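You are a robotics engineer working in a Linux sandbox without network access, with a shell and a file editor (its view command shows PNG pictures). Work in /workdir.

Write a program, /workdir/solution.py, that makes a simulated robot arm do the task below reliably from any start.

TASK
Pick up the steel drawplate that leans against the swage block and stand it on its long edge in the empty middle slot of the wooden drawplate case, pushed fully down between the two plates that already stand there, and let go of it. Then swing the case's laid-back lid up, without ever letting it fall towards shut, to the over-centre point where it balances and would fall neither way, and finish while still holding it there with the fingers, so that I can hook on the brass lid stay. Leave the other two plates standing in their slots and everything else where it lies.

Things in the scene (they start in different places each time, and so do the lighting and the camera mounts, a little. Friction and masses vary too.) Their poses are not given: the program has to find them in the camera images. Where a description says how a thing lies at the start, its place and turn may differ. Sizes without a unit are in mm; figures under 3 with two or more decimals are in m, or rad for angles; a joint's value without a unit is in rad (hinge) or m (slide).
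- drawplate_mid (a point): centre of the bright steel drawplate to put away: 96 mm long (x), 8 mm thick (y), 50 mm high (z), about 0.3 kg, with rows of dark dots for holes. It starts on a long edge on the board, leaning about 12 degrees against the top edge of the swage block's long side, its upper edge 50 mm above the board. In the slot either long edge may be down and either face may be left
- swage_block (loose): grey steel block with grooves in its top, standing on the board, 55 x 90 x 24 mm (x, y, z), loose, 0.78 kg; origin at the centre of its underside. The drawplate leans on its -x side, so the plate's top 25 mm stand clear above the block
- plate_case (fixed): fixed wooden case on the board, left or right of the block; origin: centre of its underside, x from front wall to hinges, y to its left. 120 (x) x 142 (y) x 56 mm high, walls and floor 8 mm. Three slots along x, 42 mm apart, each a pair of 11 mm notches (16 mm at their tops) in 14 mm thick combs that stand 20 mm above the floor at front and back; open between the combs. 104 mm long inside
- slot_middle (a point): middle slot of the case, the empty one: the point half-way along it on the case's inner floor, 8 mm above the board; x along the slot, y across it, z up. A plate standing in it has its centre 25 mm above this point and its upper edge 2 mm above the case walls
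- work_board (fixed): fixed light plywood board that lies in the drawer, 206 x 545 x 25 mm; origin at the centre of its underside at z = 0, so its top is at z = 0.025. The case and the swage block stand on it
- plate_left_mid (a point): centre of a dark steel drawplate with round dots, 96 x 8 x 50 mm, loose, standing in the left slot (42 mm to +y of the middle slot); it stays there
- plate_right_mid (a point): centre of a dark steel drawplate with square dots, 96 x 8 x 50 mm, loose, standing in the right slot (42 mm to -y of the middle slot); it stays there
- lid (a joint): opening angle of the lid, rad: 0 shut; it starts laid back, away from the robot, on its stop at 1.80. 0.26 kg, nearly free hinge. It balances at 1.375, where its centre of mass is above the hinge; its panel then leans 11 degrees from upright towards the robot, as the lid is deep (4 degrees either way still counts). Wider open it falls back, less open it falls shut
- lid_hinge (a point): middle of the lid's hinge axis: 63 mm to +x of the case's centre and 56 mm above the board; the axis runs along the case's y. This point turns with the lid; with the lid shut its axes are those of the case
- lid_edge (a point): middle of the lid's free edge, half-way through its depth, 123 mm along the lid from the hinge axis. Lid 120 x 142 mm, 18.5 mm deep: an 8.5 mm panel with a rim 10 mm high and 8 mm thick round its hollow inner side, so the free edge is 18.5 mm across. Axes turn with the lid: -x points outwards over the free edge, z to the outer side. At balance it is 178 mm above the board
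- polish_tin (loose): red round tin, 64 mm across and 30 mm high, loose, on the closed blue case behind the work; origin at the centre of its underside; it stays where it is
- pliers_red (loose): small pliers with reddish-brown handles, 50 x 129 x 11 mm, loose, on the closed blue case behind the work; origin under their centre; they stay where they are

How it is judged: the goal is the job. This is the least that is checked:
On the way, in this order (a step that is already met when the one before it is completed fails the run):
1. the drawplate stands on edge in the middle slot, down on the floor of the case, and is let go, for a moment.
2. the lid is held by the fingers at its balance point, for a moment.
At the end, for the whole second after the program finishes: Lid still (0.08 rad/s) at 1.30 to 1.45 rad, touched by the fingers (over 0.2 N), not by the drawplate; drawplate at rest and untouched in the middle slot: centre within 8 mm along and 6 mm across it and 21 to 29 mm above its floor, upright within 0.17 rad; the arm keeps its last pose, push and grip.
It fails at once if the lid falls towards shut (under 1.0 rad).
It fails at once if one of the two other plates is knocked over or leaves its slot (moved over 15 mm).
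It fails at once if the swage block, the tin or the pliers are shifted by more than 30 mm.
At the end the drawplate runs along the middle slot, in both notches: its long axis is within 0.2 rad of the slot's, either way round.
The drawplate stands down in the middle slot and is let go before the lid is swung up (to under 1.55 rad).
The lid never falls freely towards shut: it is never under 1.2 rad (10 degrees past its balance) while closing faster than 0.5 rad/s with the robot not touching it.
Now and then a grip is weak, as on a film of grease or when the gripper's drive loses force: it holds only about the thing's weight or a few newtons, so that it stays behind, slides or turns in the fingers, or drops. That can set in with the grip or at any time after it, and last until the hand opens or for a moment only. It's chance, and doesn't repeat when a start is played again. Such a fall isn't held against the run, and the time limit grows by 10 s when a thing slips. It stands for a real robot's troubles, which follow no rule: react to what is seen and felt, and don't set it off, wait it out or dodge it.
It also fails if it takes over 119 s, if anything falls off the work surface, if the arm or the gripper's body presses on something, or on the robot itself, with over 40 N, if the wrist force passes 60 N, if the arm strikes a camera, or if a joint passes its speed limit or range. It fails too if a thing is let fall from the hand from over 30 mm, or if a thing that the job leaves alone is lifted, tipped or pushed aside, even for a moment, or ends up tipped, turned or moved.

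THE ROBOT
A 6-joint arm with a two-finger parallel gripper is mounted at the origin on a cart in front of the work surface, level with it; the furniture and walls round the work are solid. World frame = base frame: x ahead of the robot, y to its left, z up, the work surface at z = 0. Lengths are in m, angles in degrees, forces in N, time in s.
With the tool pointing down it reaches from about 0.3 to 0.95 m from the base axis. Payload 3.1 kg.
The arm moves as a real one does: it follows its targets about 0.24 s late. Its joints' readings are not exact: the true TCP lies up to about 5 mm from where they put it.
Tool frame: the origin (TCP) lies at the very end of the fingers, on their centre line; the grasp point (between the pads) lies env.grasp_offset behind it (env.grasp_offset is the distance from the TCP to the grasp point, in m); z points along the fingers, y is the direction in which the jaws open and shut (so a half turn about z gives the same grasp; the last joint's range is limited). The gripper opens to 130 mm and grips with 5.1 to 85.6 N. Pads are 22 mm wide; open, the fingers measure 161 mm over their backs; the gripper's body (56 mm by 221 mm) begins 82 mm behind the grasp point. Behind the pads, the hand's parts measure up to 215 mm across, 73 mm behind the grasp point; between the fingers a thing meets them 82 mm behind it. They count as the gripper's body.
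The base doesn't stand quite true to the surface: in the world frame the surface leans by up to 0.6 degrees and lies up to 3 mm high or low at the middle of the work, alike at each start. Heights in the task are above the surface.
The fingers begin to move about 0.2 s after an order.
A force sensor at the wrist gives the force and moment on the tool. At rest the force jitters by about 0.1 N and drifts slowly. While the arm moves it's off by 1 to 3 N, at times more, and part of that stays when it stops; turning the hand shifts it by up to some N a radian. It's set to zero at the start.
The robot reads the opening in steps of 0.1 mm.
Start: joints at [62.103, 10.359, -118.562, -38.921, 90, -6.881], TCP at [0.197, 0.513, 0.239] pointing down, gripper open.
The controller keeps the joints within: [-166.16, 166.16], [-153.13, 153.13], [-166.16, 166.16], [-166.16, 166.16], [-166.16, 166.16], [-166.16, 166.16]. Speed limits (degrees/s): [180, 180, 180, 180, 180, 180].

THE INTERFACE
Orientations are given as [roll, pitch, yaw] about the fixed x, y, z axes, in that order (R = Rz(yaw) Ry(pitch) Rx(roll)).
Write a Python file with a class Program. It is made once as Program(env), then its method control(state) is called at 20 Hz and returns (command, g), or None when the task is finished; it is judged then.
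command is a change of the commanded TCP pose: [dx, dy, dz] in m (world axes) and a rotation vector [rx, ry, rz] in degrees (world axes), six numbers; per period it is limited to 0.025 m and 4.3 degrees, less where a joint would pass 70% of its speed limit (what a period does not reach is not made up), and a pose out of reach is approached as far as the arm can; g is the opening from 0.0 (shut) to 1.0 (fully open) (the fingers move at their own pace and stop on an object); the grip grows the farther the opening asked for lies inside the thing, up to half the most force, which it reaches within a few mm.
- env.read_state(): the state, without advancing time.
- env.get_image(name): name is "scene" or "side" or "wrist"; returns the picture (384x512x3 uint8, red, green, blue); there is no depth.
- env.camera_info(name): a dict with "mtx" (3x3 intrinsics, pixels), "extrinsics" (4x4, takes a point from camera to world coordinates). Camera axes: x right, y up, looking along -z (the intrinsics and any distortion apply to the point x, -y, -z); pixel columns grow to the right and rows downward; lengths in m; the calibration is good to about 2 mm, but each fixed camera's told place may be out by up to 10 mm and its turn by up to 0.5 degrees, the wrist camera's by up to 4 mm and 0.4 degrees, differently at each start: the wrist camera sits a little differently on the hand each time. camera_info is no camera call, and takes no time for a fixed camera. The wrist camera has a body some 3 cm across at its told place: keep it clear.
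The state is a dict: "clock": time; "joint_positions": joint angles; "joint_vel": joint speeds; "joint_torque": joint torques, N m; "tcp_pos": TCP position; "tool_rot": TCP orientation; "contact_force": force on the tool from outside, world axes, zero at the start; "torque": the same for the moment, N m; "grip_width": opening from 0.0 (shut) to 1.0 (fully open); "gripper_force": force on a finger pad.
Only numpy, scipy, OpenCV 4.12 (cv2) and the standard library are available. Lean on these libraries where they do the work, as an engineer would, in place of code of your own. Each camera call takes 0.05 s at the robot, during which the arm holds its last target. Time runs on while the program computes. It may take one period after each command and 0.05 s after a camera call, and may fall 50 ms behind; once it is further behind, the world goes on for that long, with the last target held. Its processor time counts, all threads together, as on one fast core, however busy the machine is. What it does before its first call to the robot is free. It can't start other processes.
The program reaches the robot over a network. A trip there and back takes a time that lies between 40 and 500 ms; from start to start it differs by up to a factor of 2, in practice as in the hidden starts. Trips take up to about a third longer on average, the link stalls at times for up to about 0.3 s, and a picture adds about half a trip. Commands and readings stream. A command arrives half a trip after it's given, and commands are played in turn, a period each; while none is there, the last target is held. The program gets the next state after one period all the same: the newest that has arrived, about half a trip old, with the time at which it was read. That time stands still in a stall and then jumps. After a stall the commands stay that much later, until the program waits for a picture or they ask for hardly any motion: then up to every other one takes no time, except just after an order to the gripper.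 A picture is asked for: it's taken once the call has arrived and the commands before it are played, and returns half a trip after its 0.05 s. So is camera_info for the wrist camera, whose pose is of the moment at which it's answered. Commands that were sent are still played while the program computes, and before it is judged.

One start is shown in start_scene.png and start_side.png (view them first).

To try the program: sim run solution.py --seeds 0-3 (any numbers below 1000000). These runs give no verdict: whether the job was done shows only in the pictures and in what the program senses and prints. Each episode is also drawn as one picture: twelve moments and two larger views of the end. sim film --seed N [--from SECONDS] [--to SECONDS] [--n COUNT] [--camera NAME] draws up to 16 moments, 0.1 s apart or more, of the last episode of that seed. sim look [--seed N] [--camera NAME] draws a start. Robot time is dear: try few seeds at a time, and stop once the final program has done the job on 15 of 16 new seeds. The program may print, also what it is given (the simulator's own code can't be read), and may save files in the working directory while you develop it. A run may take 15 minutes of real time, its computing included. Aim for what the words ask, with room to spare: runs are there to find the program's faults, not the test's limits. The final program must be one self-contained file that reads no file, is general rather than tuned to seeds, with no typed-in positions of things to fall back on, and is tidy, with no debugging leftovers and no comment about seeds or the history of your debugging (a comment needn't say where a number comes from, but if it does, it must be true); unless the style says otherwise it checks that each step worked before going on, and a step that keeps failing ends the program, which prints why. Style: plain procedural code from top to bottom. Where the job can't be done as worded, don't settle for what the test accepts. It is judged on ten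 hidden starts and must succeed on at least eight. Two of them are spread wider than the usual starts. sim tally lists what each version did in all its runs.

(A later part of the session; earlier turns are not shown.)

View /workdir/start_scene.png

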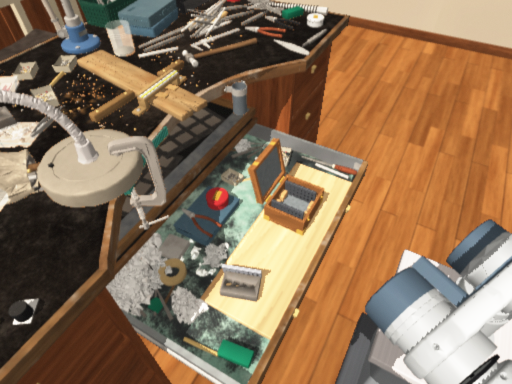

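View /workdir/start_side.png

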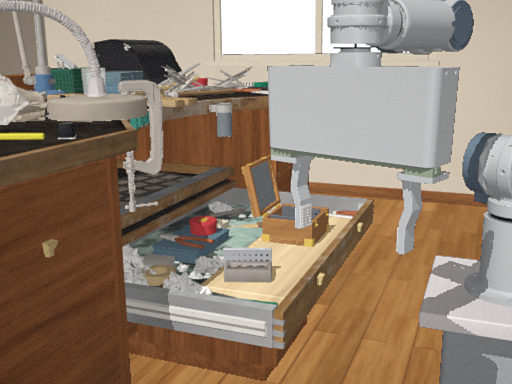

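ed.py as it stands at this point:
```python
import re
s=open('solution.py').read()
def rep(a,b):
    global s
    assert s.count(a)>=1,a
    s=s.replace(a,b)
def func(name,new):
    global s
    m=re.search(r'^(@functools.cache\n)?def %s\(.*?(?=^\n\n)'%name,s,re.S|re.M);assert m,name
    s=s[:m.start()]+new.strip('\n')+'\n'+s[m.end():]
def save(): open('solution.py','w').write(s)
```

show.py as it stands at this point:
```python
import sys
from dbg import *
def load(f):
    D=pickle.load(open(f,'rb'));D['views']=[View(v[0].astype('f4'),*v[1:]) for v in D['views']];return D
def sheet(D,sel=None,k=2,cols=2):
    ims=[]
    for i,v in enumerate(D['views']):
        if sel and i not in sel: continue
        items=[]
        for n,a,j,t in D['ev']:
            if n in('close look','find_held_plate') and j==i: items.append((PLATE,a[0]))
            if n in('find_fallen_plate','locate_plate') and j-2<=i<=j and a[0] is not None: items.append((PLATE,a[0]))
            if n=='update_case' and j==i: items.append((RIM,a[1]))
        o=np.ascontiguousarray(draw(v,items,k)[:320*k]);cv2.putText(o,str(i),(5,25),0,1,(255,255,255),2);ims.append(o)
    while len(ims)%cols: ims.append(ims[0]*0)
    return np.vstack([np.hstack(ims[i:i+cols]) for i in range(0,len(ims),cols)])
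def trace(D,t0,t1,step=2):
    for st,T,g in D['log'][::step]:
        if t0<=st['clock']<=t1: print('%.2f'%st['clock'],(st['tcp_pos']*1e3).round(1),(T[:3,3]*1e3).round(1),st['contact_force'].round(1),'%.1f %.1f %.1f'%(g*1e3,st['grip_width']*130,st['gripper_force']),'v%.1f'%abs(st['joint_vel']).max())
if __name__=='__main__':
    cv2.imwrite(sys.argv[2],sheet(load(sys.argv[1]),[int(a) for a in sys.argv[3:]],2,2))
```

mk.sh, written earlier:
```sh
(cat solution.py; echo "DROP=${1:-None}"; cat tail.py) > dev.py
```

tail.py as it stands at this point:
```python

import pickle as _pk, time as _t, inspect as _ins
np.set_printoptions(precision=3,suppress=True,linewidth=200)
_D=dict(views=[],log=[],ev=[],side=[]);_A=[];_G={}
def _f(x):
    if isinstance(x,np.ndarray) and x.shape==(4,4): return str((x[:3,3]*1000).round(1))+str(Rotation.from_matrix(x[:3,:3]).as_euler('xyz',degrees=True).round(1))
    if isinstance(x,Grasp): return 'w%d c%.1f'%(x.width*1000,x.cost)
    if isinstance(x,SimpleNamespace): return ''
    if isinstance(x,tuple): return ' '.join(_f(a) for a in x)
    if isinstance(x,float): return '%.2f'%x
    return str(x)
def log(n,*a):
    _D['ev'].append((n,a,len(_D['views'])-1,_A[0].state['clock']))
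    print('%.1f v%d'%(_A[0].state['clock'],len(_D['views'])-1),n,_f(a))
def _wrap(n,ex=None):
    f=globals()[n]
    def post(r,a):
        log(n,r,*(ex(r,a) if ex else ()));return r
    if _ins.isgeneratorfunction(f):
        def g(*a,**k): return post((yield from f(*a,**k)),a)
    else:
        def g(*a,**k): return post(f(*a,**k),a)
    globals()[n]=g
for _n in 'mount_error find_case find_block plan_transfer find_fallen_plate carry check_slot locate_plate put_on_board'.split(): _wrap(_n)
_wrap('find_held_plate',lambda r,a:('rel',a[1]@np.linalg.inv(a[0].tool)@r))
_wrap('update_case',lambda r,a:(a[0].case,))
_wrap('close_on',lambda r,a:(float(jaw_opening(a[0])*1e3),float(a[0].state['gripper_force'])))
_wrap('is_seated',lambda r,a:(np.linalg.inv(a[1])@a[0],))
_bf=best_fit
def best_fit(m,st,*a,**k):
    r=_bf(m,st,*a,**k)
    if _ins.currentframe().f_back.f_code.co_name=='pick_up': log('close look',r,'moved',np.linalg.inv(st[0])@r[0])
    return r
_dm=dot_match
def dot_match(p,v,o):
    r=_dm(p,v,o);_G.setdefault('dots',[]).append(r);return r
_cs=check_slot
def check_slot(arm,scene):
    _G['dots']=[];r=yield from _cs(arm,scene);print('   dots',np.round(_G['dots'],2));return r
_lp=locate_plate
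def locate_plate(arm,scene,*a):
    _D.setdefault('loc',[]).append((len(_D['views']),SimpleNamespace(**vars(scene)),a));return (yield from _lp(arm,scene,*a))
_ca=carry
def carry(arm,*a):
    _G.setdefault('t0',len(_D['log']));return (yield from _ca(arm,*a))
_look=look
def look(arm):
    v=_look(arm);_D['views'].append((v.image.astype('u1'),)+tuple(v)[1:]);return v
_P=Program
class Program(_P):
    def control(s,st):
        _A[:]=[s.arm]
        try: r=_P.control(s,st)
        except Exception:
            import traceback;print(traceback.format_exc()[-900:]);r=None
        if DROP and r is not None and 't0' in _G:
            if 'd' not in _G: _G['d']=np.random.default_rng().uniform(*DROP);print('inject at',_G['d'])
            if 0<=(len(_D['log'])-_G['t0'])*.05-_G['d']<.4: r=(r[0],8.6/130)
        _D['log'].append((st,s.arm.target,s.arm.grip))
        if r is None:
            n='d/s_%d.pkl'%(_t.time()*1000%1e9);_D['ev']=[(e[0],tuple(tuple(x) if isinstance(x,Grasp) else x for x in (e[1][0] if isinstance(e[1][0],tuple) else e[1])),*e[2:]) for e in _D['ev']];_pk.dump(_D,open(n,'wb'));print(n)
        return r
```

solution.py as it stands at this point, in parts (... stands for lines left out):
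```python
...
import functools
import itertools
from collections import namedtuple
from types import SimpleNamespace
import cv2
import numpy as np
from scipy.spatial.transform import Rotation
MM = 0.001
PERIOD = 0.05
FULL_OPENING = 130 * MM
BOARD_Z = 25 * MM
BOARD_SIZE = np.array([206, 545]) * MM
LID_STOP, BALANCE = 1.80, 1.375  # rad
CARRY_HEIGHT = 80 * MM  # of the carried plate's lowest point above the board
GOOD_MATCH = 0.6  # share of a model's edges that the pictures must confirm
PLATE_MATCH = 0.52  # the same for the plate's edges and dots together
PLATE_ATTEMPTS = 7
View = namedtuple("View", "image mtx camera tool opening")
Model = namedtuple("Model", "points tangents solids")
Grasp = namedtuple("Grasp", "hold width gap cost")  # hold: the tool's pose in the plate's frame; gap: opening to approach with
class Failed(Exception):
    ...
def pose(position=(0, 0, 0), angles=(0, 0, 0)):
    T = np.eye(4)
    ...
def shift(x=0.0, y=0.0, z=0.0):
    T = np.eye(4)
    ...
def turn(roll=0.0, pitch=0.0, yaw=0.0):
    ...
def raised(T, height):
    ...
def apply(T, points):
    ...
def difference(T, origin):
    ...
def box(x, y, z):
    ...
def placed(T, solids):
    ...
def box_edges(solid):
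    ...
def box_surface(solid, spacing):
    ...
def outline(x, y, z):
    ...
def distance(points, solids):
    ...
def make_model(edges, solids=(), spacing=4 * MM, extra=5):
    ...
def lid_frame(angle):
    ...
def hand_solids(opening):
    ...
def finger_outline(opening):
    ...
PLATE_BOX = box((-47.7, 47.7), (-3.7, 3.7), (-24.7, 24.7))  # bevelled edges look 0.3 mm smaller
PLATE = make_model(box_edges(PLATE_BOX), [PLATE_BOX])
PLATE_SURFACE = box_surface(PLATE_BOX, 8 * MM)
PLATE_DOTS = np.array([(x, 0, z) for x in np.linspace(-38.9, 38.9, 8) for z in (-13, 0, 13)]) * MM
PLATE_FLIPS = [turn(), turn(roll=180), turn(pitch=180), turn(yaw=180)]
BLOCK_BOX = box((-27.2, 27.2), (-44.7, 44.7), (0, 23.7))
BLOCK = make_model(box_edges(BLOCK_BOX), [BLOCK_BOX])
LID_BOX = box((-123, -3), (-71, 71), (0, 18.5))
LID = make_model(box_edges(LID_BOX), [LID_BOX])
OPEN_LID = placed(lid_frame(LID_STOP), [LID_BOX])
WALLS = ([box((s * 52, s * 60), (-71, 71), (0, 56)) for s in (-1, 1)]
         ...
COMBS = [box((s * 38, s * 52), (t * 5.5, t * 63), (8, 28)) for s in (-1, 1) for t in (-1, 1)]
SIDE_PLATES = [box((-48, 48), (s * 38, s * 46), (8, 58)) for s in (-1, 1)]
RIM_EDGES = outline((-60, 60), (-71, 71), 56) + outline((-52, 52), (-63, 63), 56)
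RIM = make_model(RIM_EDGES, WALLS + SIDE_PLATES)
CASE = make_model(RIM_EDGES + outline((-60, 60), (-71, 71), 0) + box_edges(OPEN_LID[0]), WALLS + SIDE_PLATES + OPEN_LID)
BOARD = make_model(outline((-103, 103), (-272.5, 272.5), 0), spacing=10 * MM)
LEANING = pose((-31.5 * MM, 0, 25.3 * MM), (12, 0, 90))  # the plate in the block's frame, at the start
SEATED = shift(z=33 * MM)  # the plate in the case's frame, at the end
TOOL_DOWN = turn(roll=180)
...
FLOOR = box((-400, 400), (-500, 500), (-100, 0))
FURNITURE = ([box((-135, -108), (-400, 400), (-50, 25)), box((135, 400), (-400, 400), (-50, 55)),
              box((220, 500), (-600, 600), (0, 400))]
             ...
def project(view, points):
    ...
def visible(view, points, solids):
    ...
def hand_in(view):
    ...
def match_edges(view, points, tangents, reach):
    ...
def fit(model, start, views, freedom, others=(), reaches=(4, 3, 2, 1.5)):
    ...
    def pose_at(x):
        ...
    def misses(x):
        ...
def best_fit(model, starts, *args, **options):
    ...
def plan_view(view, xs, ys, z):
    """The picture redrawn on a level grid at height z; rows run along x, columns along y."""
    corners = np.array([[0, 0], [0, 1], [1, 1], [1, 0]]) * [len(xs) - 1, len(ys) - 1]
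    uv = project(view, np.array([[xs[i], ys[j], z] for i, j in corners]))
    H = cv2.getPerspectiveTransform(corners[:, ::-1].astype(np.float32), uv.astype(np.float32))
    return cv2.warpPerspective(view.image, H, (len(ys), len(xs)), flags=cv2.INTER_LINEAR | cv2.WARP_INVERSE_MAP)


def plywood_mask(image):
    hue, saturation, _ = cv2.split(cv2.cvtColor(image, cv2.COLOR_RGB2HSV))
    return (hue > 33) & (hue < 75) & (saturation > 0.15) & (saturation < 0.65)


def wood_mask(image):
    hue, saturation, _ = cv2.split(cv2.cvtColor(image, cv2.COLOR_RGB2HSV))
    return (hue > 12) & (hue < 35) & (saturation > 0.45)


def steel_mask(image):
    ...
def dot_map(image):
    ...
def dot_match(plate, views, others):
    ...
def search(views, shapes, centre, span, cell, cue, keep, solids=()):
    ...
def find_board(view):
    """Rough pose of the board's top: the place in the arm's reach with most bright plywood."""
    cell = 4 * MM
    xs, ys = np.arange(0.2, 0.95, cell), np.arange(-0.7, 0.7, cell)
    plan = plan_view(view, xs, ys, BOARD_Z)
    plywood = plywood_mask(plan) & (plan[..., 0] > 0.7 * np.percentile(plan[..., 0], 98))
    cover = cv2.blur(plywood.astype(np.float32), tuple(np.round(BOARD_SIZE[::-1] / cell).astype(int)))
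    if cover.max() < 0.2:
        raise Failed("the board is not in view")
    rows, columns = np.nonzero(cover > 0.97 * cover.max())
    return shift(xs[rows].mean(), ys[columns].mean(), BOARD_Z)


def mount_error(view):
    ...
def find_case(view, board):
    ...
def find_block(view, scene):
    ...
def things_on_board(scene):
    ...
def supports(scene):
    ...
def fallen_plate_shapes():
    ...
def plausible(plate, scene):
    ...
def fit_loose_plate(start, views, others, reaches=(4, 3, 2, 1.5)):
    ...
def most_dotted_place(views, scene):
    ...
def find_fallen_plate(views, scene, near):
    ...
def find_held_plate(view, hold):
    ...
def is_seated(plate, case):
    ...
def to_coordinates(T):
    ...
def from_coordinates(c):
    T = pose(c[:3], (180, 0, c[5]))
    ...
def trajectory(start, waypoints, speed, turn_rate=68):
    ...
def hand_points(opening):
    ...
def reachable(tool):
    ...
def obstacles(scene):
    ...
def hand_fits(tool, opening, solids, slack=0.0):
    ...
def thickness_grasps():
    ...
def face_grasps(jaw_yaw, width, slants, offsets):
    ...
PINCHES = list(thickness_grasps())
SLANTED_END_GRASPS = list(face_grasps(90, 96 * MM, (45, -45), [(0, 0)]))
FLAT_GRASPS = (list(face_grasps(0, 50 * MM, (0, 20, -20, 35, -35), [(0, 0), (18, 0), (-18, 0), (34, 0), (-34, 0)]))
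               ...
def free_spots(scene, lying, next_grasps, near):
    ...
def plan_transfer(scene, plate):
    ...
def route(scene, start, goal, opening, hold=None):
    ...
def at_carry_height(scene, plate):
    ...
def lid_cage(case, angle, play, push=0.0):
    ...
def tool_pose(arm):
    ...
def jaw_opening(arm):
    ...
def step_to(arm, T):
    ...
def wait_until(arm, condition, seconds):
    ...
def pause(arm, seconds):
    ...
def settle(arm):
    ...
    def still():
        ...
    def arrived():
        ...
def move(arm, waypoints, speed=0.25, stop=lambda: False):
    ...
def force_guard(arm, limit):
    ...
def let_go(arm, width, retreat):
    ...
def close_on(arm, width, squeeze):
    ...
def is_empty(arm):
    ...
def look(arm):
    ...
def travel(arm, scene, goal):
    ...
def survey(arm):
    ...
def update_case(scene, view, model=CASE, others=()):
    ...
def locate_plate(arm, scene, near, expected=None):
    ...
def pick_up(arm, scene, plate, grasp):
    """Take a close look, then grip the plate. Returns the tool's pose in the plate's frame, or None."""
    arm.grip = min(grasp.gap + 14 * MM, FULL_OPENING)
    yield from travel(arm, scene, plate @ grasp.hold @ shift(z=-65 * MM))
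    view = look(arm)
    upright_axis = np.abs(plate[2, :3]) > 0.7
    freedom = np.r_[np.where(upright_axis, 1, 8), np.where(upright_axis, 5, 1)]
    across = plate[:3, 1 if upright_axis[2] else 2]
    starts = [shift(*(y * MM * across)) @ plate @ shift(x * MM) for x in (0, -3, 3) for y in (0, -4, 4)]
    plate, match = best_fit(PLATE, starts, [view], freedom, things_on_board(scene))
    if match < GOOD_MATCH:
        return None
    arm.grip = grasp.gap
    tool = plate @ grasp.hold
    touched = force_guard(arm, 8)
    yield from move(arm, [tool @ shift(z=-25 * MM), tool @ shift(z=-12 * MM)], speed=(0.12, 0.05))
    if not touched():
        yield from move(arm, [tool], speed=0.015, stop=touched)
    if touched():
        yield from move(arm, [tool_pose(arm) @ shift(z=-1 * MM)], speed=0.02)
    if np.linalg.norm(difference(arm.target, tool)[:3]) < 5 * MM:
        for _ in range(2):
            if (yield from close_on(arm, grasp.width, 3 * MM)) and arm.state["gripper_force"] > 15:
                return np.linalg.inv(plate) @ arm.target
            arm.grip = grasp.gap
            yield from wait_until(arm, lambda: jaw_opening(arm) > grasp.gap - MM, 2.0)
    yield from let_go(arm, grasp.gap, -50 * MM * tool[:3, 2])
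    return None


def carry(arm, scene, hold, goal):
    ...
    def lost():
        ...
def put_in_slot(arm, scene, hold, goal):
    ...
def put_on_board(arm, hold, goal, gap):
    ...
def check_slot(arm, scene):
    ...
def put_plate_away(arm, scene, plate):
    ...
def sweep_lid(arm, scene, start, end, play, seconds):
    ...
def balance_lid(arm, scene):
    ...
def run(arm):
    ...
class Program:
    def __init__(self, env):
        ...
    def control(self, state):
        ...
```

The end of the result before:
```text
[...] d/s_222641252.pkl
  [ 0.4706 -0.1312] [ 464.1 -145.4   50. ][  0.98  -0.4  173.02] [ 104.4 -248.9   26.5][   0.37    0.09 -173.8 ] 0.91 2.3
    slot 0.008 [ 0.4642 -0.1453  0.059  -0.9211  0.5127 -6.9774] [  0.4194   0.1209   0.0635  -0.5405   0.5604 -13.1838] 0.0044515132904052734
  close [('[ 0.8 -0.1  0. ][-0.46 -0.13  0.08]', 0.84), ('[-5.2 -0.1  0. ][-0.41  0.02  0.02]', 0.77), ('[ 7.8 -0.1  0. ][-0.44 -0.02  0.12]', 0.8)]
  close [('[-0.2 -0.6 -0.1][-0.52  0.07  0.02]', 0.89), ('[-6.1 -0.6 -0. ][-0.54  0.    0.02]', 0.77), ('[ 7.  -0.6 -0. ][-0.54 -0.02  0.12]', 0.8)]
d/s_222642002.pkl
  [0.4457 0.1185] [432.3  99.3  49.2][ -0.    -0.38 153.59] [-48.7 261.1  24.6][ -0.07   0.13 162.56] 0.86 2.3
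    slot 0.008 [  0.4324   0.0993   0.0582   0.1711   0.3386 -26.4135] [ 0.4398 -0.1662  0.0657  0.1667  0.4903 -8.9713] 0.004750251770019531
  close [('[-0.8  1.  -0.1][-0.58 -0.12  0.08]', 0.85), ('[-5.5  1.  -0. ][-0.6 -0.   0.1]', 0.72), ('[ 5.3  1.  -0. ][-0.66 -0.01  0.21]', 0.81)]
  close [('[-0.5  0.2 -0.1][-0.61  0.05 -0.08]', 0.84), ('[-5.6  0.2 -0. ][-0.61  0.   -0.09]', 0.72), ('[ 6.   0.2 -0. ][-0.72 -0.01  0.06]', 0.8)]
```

```bash
cd /workdir; python3 - <<'E'
from ed import *
rep('''    plate, match = best_fit(PLATE, starts, [view], freedom, things_on_board(scene))
''','''    fits = [fit(PLATE, start, [view], freedom, things_on_board(scene)) for start in starts]
    # Seen edge-on, a fit shifted along the plate can match nearly as well, so such a shift has to earn its keep.
    plate, match = max(fits, key=lambda f: f[1] - 0.012 * abs((f[0] - plate)[:3, 3] @ plate[:3, 0]) / MM)
''')
save()
t=open('tail.py').read()
i=t.index('_bf=best_fit');j=t.index('_dm=dot_match')
t=t[:i]+'''_fg=force_guard
def force_guard(arm,l):
    fr=_ins.currentframe().f_back
    if fr.f_code.co_name=='pick_up': log('close look',(fr.f_locals['plate'],fr.f_locals['match']),'moved',np.linalg.inv(fr.f_locals['starts'][0])@fr.f_locals['plate'])
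    return _fg(arm,l)
_lg=let_go
def let_go(arm,*a):
    log('let_go',arm.state['contact_force'].round(1),(arm.state['tcp_pos']-arm.target[:3,3]).round(4),float(jaw_opening(arm)*1e3),float(arm.state['gripper_force']));yield from _lg(arm,*a)
'''+t[j:]
t=t.replace("<.4:","<.25:").replace("if r is None:\n            n=","if r is None or (st['clock']>117.5 and _G.setdefault('sv',st['clock'])==st['clock']):\n            n=").replace(";_D['ev']=[(e[0]",";_E=dict(_D);_E['ev']=[(e[0]").replace("_pk.dump(_D,","_pk.dump(_E,").replace(" locate_plate put_on_board"," locate_plate put_on_board pick_up")
open('tail.py','w').write(t)
E
sh mk.sh; sim run dev.py --seeds 20-27 | grep -v "update_case True\|drawn\|mount_error .*0.9"
```

```text
seed 20: ran (42.42 s, 1.25 s of it while the program computed)
  peaks (forces smoothed over 0.04 s; joint_speed as a share of its limit): {'wrist_N': 19.44, 'joint_speed': 0.39}
  printed:
    5.2 v0 find_case [ 464.8 -146.4   24.1][0.1 0.7 1. ] 0.83
    5.2 v0 find_block [451.6 166.3  24.1][  0.   -0.  124.3] [471.4 140.4  49.4][  11.4    0.1 -146.2] 0.82
    5.2 v0 plan_transfer slot w8 c0.0 [ 465.2 -146.4   57.1][  -0.1   -0.7 -179. ]
    9.2 v1 close look [472.2 139.7  49.5][  11.9    0.1 -145.7] 0.85 moved [-0.2  1.1 -0.1][0.4 0.1 0.5]
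    13.8 v1 close_on True 7.71 42.79
    13.8 v1 pick_up [-0. -0.  9.][-180.    0. -180.]
    17.3 v1 carry None
    18.0 v2 find_held_plate [ 465.6 -146.8  129.4][  -0.1   -1.2 -179. ] rel [-0.3  0.3 -0. ][ 0.  -0.5 -0. ]
    24.1 v2 let_go [-0.7 -0.1 18.5] [ 0.003 -0.002  0.003] 7.95 9.48
    31.1 v4 is_seated True [ 2.6 -0.8 34.6][ 0.6 -0.7 -0.2]
    31.1 v4 check_slot True
       dots [0.89 0.   0.9 ]
    40.1 v4 close_on True 17.80 32.10
    The plate is in its slot and the lid is held at 1.376 rad.
    d/s_222871513.pkl
seed 21: ran (39.45 s, 1.09 s of it while the program computed)
  peaks (forces smoothed over 0.04 s; joint_speed as a share of its limit): {'wrist_N': 6.68, 'joint_speed': 0.37}
  printed:
    4.8 v0 find_case [456.6 110.8  23.2][ -0.5   0.3 -11.4] 0.85
    4.8 v0 find_block [ 444.2 -106.4   23.4][ 0.   0.  70.1] [ 427.6 -134.    48.6][ 12.5  -0.  160.3] 0.84
    4.8 v0 plan_transfer slot w8 c0.0 [456.9 111.1  56.2][  0.5  -0.3 168.6]
    8.2 v1 close look [ 427.5 -134.1   48.8][ 13.   -0.2 160.3] 0.89 moved [0.1 0.1 0.1][ 0.5 -0.2  0. ]
    12.4 v1 close_on True 7.71 42.79
    12.4 v1 pick_up [-0. -0.  9.][-180.    0. -180.]
    15.5 v1 carry None
    16.1 v2 find_held_plate [457.  111.  128.2][  0.6  -0.5 168.6] rel [-0.1 -0.  -0. ][ 0.1 -0.2  0. ]
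    22.1 v2 let_go [-2.2 -1.6  6.4] [0.001 0.    0.001] 7.95 9.77
    28.8 v4 is_seated True [ 1.3  0.6 33.6][ 0.7 -0.6 -0.2]
    28.8 v4 check_slot True
       dots [0.94 0.   0.93]
    37.4 v4 close_on True 17.80 32.13
    The plate is in its slot and the lid is held at 1.377 rad.
    d/s_222869056.pkl
seed 22: ran (40.78 s, 1.22 s of it while the program computed)
  peaks (forces smoothed over 0.04 s; joint_speed as a share of its limit): {'wrist_N': 18.04, 'joint_speed': 0.39}
  printed:
    5.2 v0 find_case [ 441.2 -128.    24.6][-0.1  0.2  4.8] 0.86
    5.2 v0 find_block [430.7  39.1  24.7][  0.    0.  103.5] [439.4   8.9  49.9][  12.2    0.  -166.5] 0.87
    5.2 v0 plan_transfer slot w8 c0.0 [ 441.4 -128.    57.6][   0.1   -0.2 -175.2]
    8.8 v1 close look [438.9   8.3  49.9][  12.6   -0.  -166.1] 0.92 moved [ 0.7  0.4 -0.1][0.4 0.  0.3]
    13.3 v1 close_on True 7.71 42.80
    13.3 v1 pick_up [-0. -0.  9.][-180.    0.  180.]
    15.9 v1 carry None
    16.6 v2 find_held_plate [ 441.3 -128.2  129.7][   0.1   -0.3 -175.2] rel [0.2 0.1 0. ][ 0.  -0.1  0. ]
    22.6 v2 let_go [-4.8  2.9 17.4] [ 0.002 -0.001  0.003] 7.95 9.57
    29.6 v4 is_seated True [ 2.4 -0.6 32.4][ 1.1  0.3 -0. ]
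    29.6 v4 check_slot True
       dots [0.91 0.   0.91]
    38.5 v4 close_on True 17.80 32.33
    The plate is in its slot and the lid is held at 1.377 rad.
    d/s_222871814.pkl
seed 23: ran (38.08 s, 1.21 s of it while the program computed)
  peaks (forces smoothed over 0.04 s; joint_speed as a share of its limit): {'wrist_N': 7.16, 'joint_speed': 0.37}
  printed:
    4.5 v0 find_case [446.7  90.6  23.5][ -0.4   0.6 -10.9] 0.81
    4.5 v0 find_block [440.9 -89.4  23.6][-0.   0.  70.3] [ 429.3 -118.    48.8][ 12.   -0.1 160.4] 0.88
    4.5 v0 plan_transfer slot w8 c0.0 [447.1  90.8  56.5][  0.4  -0.6 169.1]
    7.8 v1 close look [ 430.  -117.9   48.8][ 11.5  -0.2 160.4] 0.86 moved [-0.6 -0.3  0.1][-0.6 -0.1  0. ]
    11.8 v1 close_on True 7.71 42.70
    11.8 v1 pick_up [-0. -0.  9.][180.   0. 180.]
    14.7 v1 carry None
    15.2 v2 find_held_plate [447.5  91.  128.7][  0.5  -0.8 169.1] rel [-0.4 -0.3 -0. ][ 0.1 -0.2  0. ]
    21.2 v2 let_go [-4.8 -4.9  7. ] [ 0.001 -0.     0.001] 7.95 9.74
    27.8 v4 is_seated True [ 0.5  0.6 32.5][ 0.7 -0.6 -0.1]
    27.8 v4 check_slot True
       dots [0.79 0.   0.73]
    36.1 v4 close_on True 17.80 32.87
    The plate is in its slot and the lid is held at 1.375 rad.
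    d/s_222868888.pkl
seed 24: ran (37.77 s, 1.03 s of it while the program computed)
  peaks (forces smoothed over 0.04 s; joint_speed as a share of its limit): {'wrist_N': 15.47, 'joint_speed': 0.39}
  printed:
    4.6 v0 find_case [ 469.1 -145.2   23.7][0.1 0.3 0.5] 0.84
    4.6 v0 find_block [475.3  58.1  23.7][ 0.  0. 75.] [467.7  27.4  49. ][ 12.1   0.  164.9] 0.88
    4.6 v0 plan_transfer slot w8 c0.0 [ 469.3 -145.3   56.7][  -0.1   -0.3 -179.5]
    7.9 v1 close look [467.4  25.7  49.4][ 12.5  -0.1 165.2] 0.93 moved [-0.2  1.7  0. ][ 0.4 -0.   0.3]
    12.0 v1 close_on True 7.71 42.80
    12.0 v1 pick_up [-0.  0.  9.][-180.    0. -180.]
    14.6 v1 carry None
    15.2 v2 find_held_plate [ 469.4 -145.5  128.6][  -0.1   -0.5 -179.5] rel [-0.   0.1 -0.1][ 0.  -0.2 -0. ]
    20.7 v2 let_go [-3.1  3.  14.7] [ 0.002 -0.001  0.003] 7.95 9.55
    27.2 v4 is_seated True [ 3.2 -0.7 34.6][-0.3 -1.1 -0.3]
    27.2 v4 check_slot True
       dots [0.92 0.   0.92]
    35.7 v4 close_on True 17.68 31.59
    The plate is in its slot and the lid is held at 1.377 rad.
    d/s_222906443.pkl
seed 25: ran (2.1 s)
  peaks (forces smoothed over 0.04 s; joint_speed as a share of its limit): {'wrist_N': 0.02, 'joint_speed': 0.0}
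  printed:
    Stopped: the board is not in view.
    d/s_222875051.pkl
seed 26: ran (38.88 s, 1.18 s of it while the program computed)
  peaks (forces smoothed over 0.04 s; joint_speed as a share of its limit): {'wrist_N': 19.37, 'joint_speed': 0.38}
  printed:
    4.7 v0 find_case [438.8  48.5  24.7][0.1 0.5 6.3] 0.81
    4.7 v0 find_block [ 479.  -110.3   24.8][ 0.   0.  93.9] [ 483.  -141.3   50. ][  11.9    0.1 -176. ] 0.87
    4.7 v0 plan_transfer slot w8 c0.0 [439.1  48.5  57.7][  -0.1   -0.5 -173.7]
    8.1 v1 close look [ 484.2 -142.3   50.1][  11.3    0.1 -176.4] 0.83 moved [-1.1  1.1 -0.1][-0.6 -0.1 -0.3]
    12.2 v1 close_on True 7.71 42.64
    12.2 v1 pick_up [0. 0. 9.][-180.    0. -180.]
    15.0 v1 carry None
    15.6 v2 find_held_plate [439.7  48.3 129.8][  -0.1   -1.2 -173.8] rel [-0.5  0.2 -0. ][ 0.  -0.7 -0. ]
    21.6 v2 let_go [-3.6 -0.1 19. ] [0.004 0.    0.003] 7.95 9.53
    28.2 v4 is_seated True [ 2.2  1.  33.7][ 1.4 -0.7  0. ]
    28.2 v4 check_slot True
       dots [0.62 0.   0.62]
    36.8 v4 close_on True 17.80 32.80
    The plate is in its slot and the lid is held at 1.372 rad.
    d/s_222910438.pkl
seed 27: ran (42.05 s, 1.06 s of it while the program computed)
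  peaks (forces smoothed over 0.04 s; joint_speed as a share of its limit): {'wrist_N': 19.94, 'joint_speed': 0.39}
  printed:
    5.3 v0 find_case [ 455.1 -179.2   25.5][-0.   0.2 -4.6] 0.86
    5.3 v0 find_block [461.   -8.7  25.6][ 0.   0.  78.6] [451.6 -37.9  50.8][ 12.5   0.  168.5] 0.88
    5.3 v0 plan_transfer slot w8 c0.0 [ 455.2 -179.2   58.5][  0.   -0.2 175.4]
    8.9 v1 close look [451.3 -37.6  50.8][ 12.2  -0.  168.4] 0.90 moved [ 0.4 -0.2 -0. ][-0.3 -0.1 -0.2]
    13.5 v1 close_on True 7.71 42.78
    13.5 v1 pick_up [0. 0. 9.][180.   0. 180.]
    16.2 v1 carry None
    17.0 v2 find_held_plate [ 455.2 -179.2  130.4][ -0.1  -0.4 175.3] rel [ 0.2 -0.1 -0. ][-0.  -0.2 -0. ]
    23.2 v2 let_go [-7.3  1.1 19.1] [ 0.003 -0.002  0.003] 7.95 9.61
    30.5 v4 is_seated True [ 2.6 -1.1 32.8][ 0.3 -0.1 -0.1]
    30.5 v4 check_slot True
       dots [0.95 0.   0.94]
    39.6 v4 close_on True 17.80 32.05
    The plate is in its slot and the lid is held at 1.379 rad.
    d/s_222914102.pkl
8 run
```

```bash
cd /workdir; sim look --seed 25 --camera scene; cat > scan.py <<'E'
from show import *
for f in sys.argv[1:]:
    D=pickle.load(open(f,'rb'));L=D['log']
    w=np.array([[st['clock'],g*1e3,st['grip_width']*130,st['gripper_force']] for st,T,g in L])
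    m=(w[:,1]<w[:,2]-.6)&(w[:,2]<18.6)&((w[:,2]<8.3)|(w[:,1]>16))
    m=np.convolve(m,np.ones(5),'same')==5
    if m.any(): print(f,'min force while gripping',w[m,3].min().round(1),'at',w[m][w[m,3].argmin()].round(1),'n<15:',(w[m,3]<15).sum())
E
python3 scan.py d/s_* d/r_*; sim tally; ls -t pics | head -1
```

```text
picture: /workdir/pics/look_7.png
d/s_222615742.pkl min force while gripping 42.8 at [14.6  5.   7.7 42.8] n<15: 0
d/s_222641252.pkl min force while gripping 42.8 at [14.3  5.   7.7 42.8] n<15: 0
d/s_222642002.pkl min force while gripping 42.6 at [37.2  5.   7.7 42.6] n<15: 0
d/s_222868888.pkl min force while gripping 42.7 at [12.4  5.   7.7 42.7] n<15: 0
d/s_222869056.pkl min force while gripping 42.8 at [13.1  5.   7.7 42.8] n<15: 0
d/s_222871513.pkl min force while gripping 42.8 at [19.2  5.   7.7 42.8] n<15: 0
d/s_222871814.pkl min force while gripping 42.8 at [14.7  5.   7.7 42.8] n<15: 0
d/s_222906443.pkl min force while gripping 42.8 at [15.7  5.   7.7 42.8] n<15: 0
d/s_222910438.pkl min force while gripping 24.9 at [13.5  5.   7.8 24.9] n<15: 0
d/s_222914102.pkl min force while gripping 42.8 at [15.7  5.   7.7 42.8] n<15: 0
d/r_221982057.pkl min force while gripping 32.5 at [39.4 17.  17.8 32.5] n<15: 0
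d/r_221986893.pkl min force while gripping 31.8 at [44.  17.  17.7 31.8] n<15: 0
d/r_221988288.pkl min force while gripping 32.0 at [41.4 17.  17.8 32. ] n<15: 0
d/r_221989534.pkl min force while gripping 42.5 at [40.2 17.  18.2 42.5] n<15: 0
version 1, p0.py: 2 runs, on seeds 0-1; peak wrist force 0 N, highest fall 0 mm, largest shift of a thing to be left alone 0 mm
version 2, p1.py: 3 runs, on seeds 0-2; peak wrist force 2 N, highest fall 0 mm, largest shift of a thing to be left alone 0 mm
version 3, dev.py: 3 runs, on seeds 0-2; peak wrist force 13 N, highest fall 0 mm, largest shift of a thing to be left alone 1 mm
version 4, dev.py: 4 runs, on seeds 3-6; peak wrist force 37 N, highest fall 1 mm, largest shift of a thing to be left alone 8 mm
version 5, dev.py: 4 runs, on seeds 10-13; peak wrist force 36 N, highest fall 58 mm, largest shift of a thing to be left alone 0 mm
version 6, dev.py: 8 runs, on seeds 20-27; peak wrist force 20 N, highest fall 0 mm, largest shift of a thing to be left alone 1 mm
The program as it stands hasn't run.
look_7.png
```

View /workdir/pics/look_7.png

```bash
cd /workdir; python3 -c "
from show import *
D=load('d/s_222910438.pkl');trace(D,12,15.5,2)
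for i in range(1,8):
    im=cv2.imread('pics/look_%d.png'%i)[...,::-1].astype('f4');h=cv2.cvtColor(im,cv2.COLOR_RGB2HSV)
    print(i,[(im[y,x].tolist(),h[y,x].round(2)[:2].tolist()) for x,y in [(255,305),(400,150)]])
"
```

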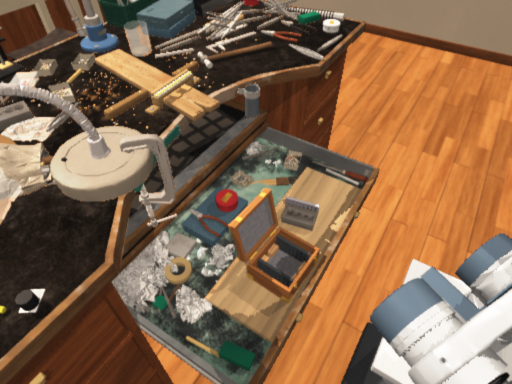

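```text
12.09 [ 484.  -141.3   59.2] [ 484.1 -140.6   59. ] [ 0.  -1.8  0.1] 5.0 7.7 42.6 v0.2
12.19 [ 484.  -141.3   59.2] [ 484.1 -140.6   60.3] [-0.1 -1.4  0.5] 5.0 7.7 42.6 v0.0
12.29 [ 484.  -141.3   59.2] [ 484.1 -140.6   67. ] [-0.2 -1.4  0.4] 5.0 7.7 42.6 v0.1
12.38 [ 484.  -141.3   59.2] [ 484.1 -140.6   79. ] [-0.3 -1.6  0.3] 5.0 7.7 42.6 v0.0
12.49 [ 484.  -141.3   59.2] [ 484.1 -140.6   95. ] [-0.4 -1.8  0.8] 5.0 7.7 42.6 v0.2
12.59 [ 484.  -141.3   59.2] [ 484.1 -140.6  111. ] [-0.8 -2.   1.4] 5.0 7.7 42.6 v1.0
12.69 [ 484.  -141.2   59.2] [ 483.7 -139.1  125.5] [-0.8 -2.1  1.5] 5.0 7.7 42.6 v0.1
12.78 [ 483.2 -140.6   59.7] [ 482.2 -132.5  134.7] [-0.1 -2.1 -3.7] 5.0 7.7 42.6 v9.3
12.88 [ 482.1 -139.6   64.5] [ 479.4 -120.7  138.6] [-0.8 -2.2 -4.2] 5.0 7.7 42.6 v17.9
12.99 [ 482.5 -138.8   75.5] [ 475.7 -105.2  138.6] [-0.2 -0.1 -3.5] 5.0 7.7 42.6 v26.6
13.09 [ 482.7 -138.9   88.9] [472.  -89.6 138.6] [-0.1 -0.5 -2.9] 5.0 7.7 42.6 v31.6
13.19 [ 482.9 -138.9  103.5] [468.3 -74.  138.7] [ 0.3 -0.3 -2.6] 5.0 7.7 42.6 v32.1
13.29 [ 482.4 -137.1  116.9] [464.6 -58.5 138.7] [ 0.2 -0.8 -2.7] 5.0 7.7 42.6 v28.0
13.39 [ 481.  -131.3  126.7] [460.9 -42.9 138.7] [ 0.2 -1.5 -2. ] 5.0 7.7 42.6 v21.1
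13.49 [ 479.3 -121.4  132.9] [457.2 -27.3 138.7] [-0.2 -0.4 -1.7] 5.0 7.8 24.9 v14.8
13.59 [ 477.5 -108.9  136.6] [453.5 -11.8 138.8] [ 0.2 -0.8 -2.2] 5.0 7.7 42.8 v11.5
13.68 [474.2 -95.5 137.7] [449.8   3.8 138.8] [-0.3 -1.1 -3.1] 5.0 7.7 42.8 v12.5
13.78 [470.4 -80.2 138.2] [446.1  19.4 138.8] [-0.1 -0.5 -3.1] 5.0 7.7 42.8 v13.0
13.89 [466.4 -63.5 138.5] [442.6  34.  138.8] [ 0.5 -0.7 -3. ] 5.0 7.7 42.8 v13.3
13.99 [462.7 -48.  138.6] [440.3  43.7 138.8] [-0.5  0.1 -2.7] 5.0 7.7 42.8 v13.5
14.09 [459.  -32.4 138.7] [439.2  48.2 138.9] [-0.9 -0.2 -3. ] 5.0 7.7 42.8 v13.7
14.18 [455.6 -18.2 138.7] [439.2  48.5 138.9] [ 0.1  0.1 -2.5] 5.0 7.7 42.8 v13.9
14.28 [451.9  -2.7 138.8] [439.2  48.5 138.9] [ 0.1  0.1 -3.8] 5.0 7.7 42.8 v14.2
14.39 [447.9  13.9 138.8] [439.2  48.5 138.9] [ 0.3 -0.1 -2.5] 5.0 7.7 42.8 v13.9
14.49 [444.6  28.1 138.9] [439.2  48.5 138.9] [-0.6 -0.3 -2.7] 5.0 7.7 42.8 v13.3
14.59 [441.9  38.6 138.9] [439.2  48.5 138.9] [-0.3 -0.  -2.4] 5.0 7.7 42.8 v7.2
14.69 [440.5  44.2 138.9] [439.2  48.5 138.9] [-0.5  0.2 -2.9] 5.0 7.7 42.8 v3.4
14.79 [439.8  46.7 138.9] [439.2  48.5 138.9] [-0.2 -0.2 -2.8] 5.0 7.7 42.8 v1.5
14.88 [439.5  47.6 138.9] [439.2  48.5 138.9] [-0.3 -0.5 -2.8] 5.0 7.7 42.8 v0.7
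14.99 [439.3  48.  138.9] [439.1  48.5 138.4] [-0.1 -0.4 -2.9] 5.0 7.7 42.8 v0.2
1 [([251.0, 232.0, 169.0], [46.099998474121094, 0.33000001311302185]), ([211.0, 130.0, 65.0], [26.709999084472656, 0.6899999976158142])]
2 [([253.0, 243.0, 168.0], [52.939998626708984, 0.3400000035762787]), ([217.0, 131.0, 61.0], [26.920000076293945, 0.7200000286102295])]
3 [([158.0, 111.0, 46.0], [34.81999969482422, 0.7099999785423279]), ([189.0, 114.0, 57.0], [25.90999984741211, 0.699999988079071])]
4 [([251.0, 232.0, 165.0], [46.7400016784668, 0.3400000035762787]), ([210.0, 133.0, 68.0], [27.459999084472656, 0.6800000071525574])]
5 [([246.0, 246.0, 181.0], [60.0, 0.25999999046325684]), ([167.0, 104.0, 55.0], [26.25, 0.6700000166893005])]
6 [([249.0, 245.0, 179.0], [56.56999969482422, 0.2800000011920929]), ([179.0, 114.0, 62.0], [26.670000076293945, 0.6499999761581421])]
7 [([190.0, 150.0, 101.0], [33.029998779296875, 0.4699999988079071]), ([228.0, 141.0, 69.0], [27.170000076293945, 0.699999988079071])]
```

```bash
cd /workdir; python3 - <<'E'
from ed import *
func('plywood_mask','''
def plywood_mask(image):
    hue, saturation, value = cv2.split(cv2.cvtColor(image, cv2.COLOR_RGB2HSV))
    return (hue > 31) & (hue < 75) & (saturation > 0.17) & (saturation < 0.6) & (value > 70)
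''')
rep('''    plan = plan_view(view, xs, ys, BOARD_Z)
    plywood = plywood_mask(plan) & (plan[..., 0] > 0.7 * np.percentile(plan[..., 0], 98))
''','''    plywood = plywood_mask(plan_view(view, xs, ys, BOARD_Z))
''')
rep("most bright plywood","most plywood");rep("cover.max() < 0.2","cover.max() < 0.12")
save()
E
mkdir -p lk; for s in 25 $(seq 100 134); do p=$(sim look --seed $s --camera scene | awk '{print $2}'); mv $p lk/$s.png; done
cat > t16.py <<'E'
from show import *
ci=pickle.load(open(sorted(glob.glob('d/start*'))[0],'rb'))['scene'][1]
ims=[]
for f in sorted(glob.glob('lk/*')):
    im=cv2.imread(f);v=View(im[...,::-1].astype('f4'),ci['mtx'],ci['extrinsics'],None,None)
    B=find_board(v);m=plywood_mask(plan_view(v,B[0,3]+np.arange(-.1,.1,.004),B[1,3]+np.arange(-.27,.27,.004),.025)).mean()
    cv2.polylines(im,[project(v,apply(B,np.array(outline((-103,103),(-272,272),0))[:,0])).astype('i4')],True,(0,255,0))
    o=im[110:370,150:400].copy();cv2.putText(o,'%s %.2f'%(f[3:-4],m),(3,15),0,.55,(255,255,255),2);ims.append(o)
cv2.imwrite('o.png',np.vstack([np.hstack(ims[i:i+6]) for i in range(0,36,6)]))
E
python3 t16.py
```

View /workdir/o.png

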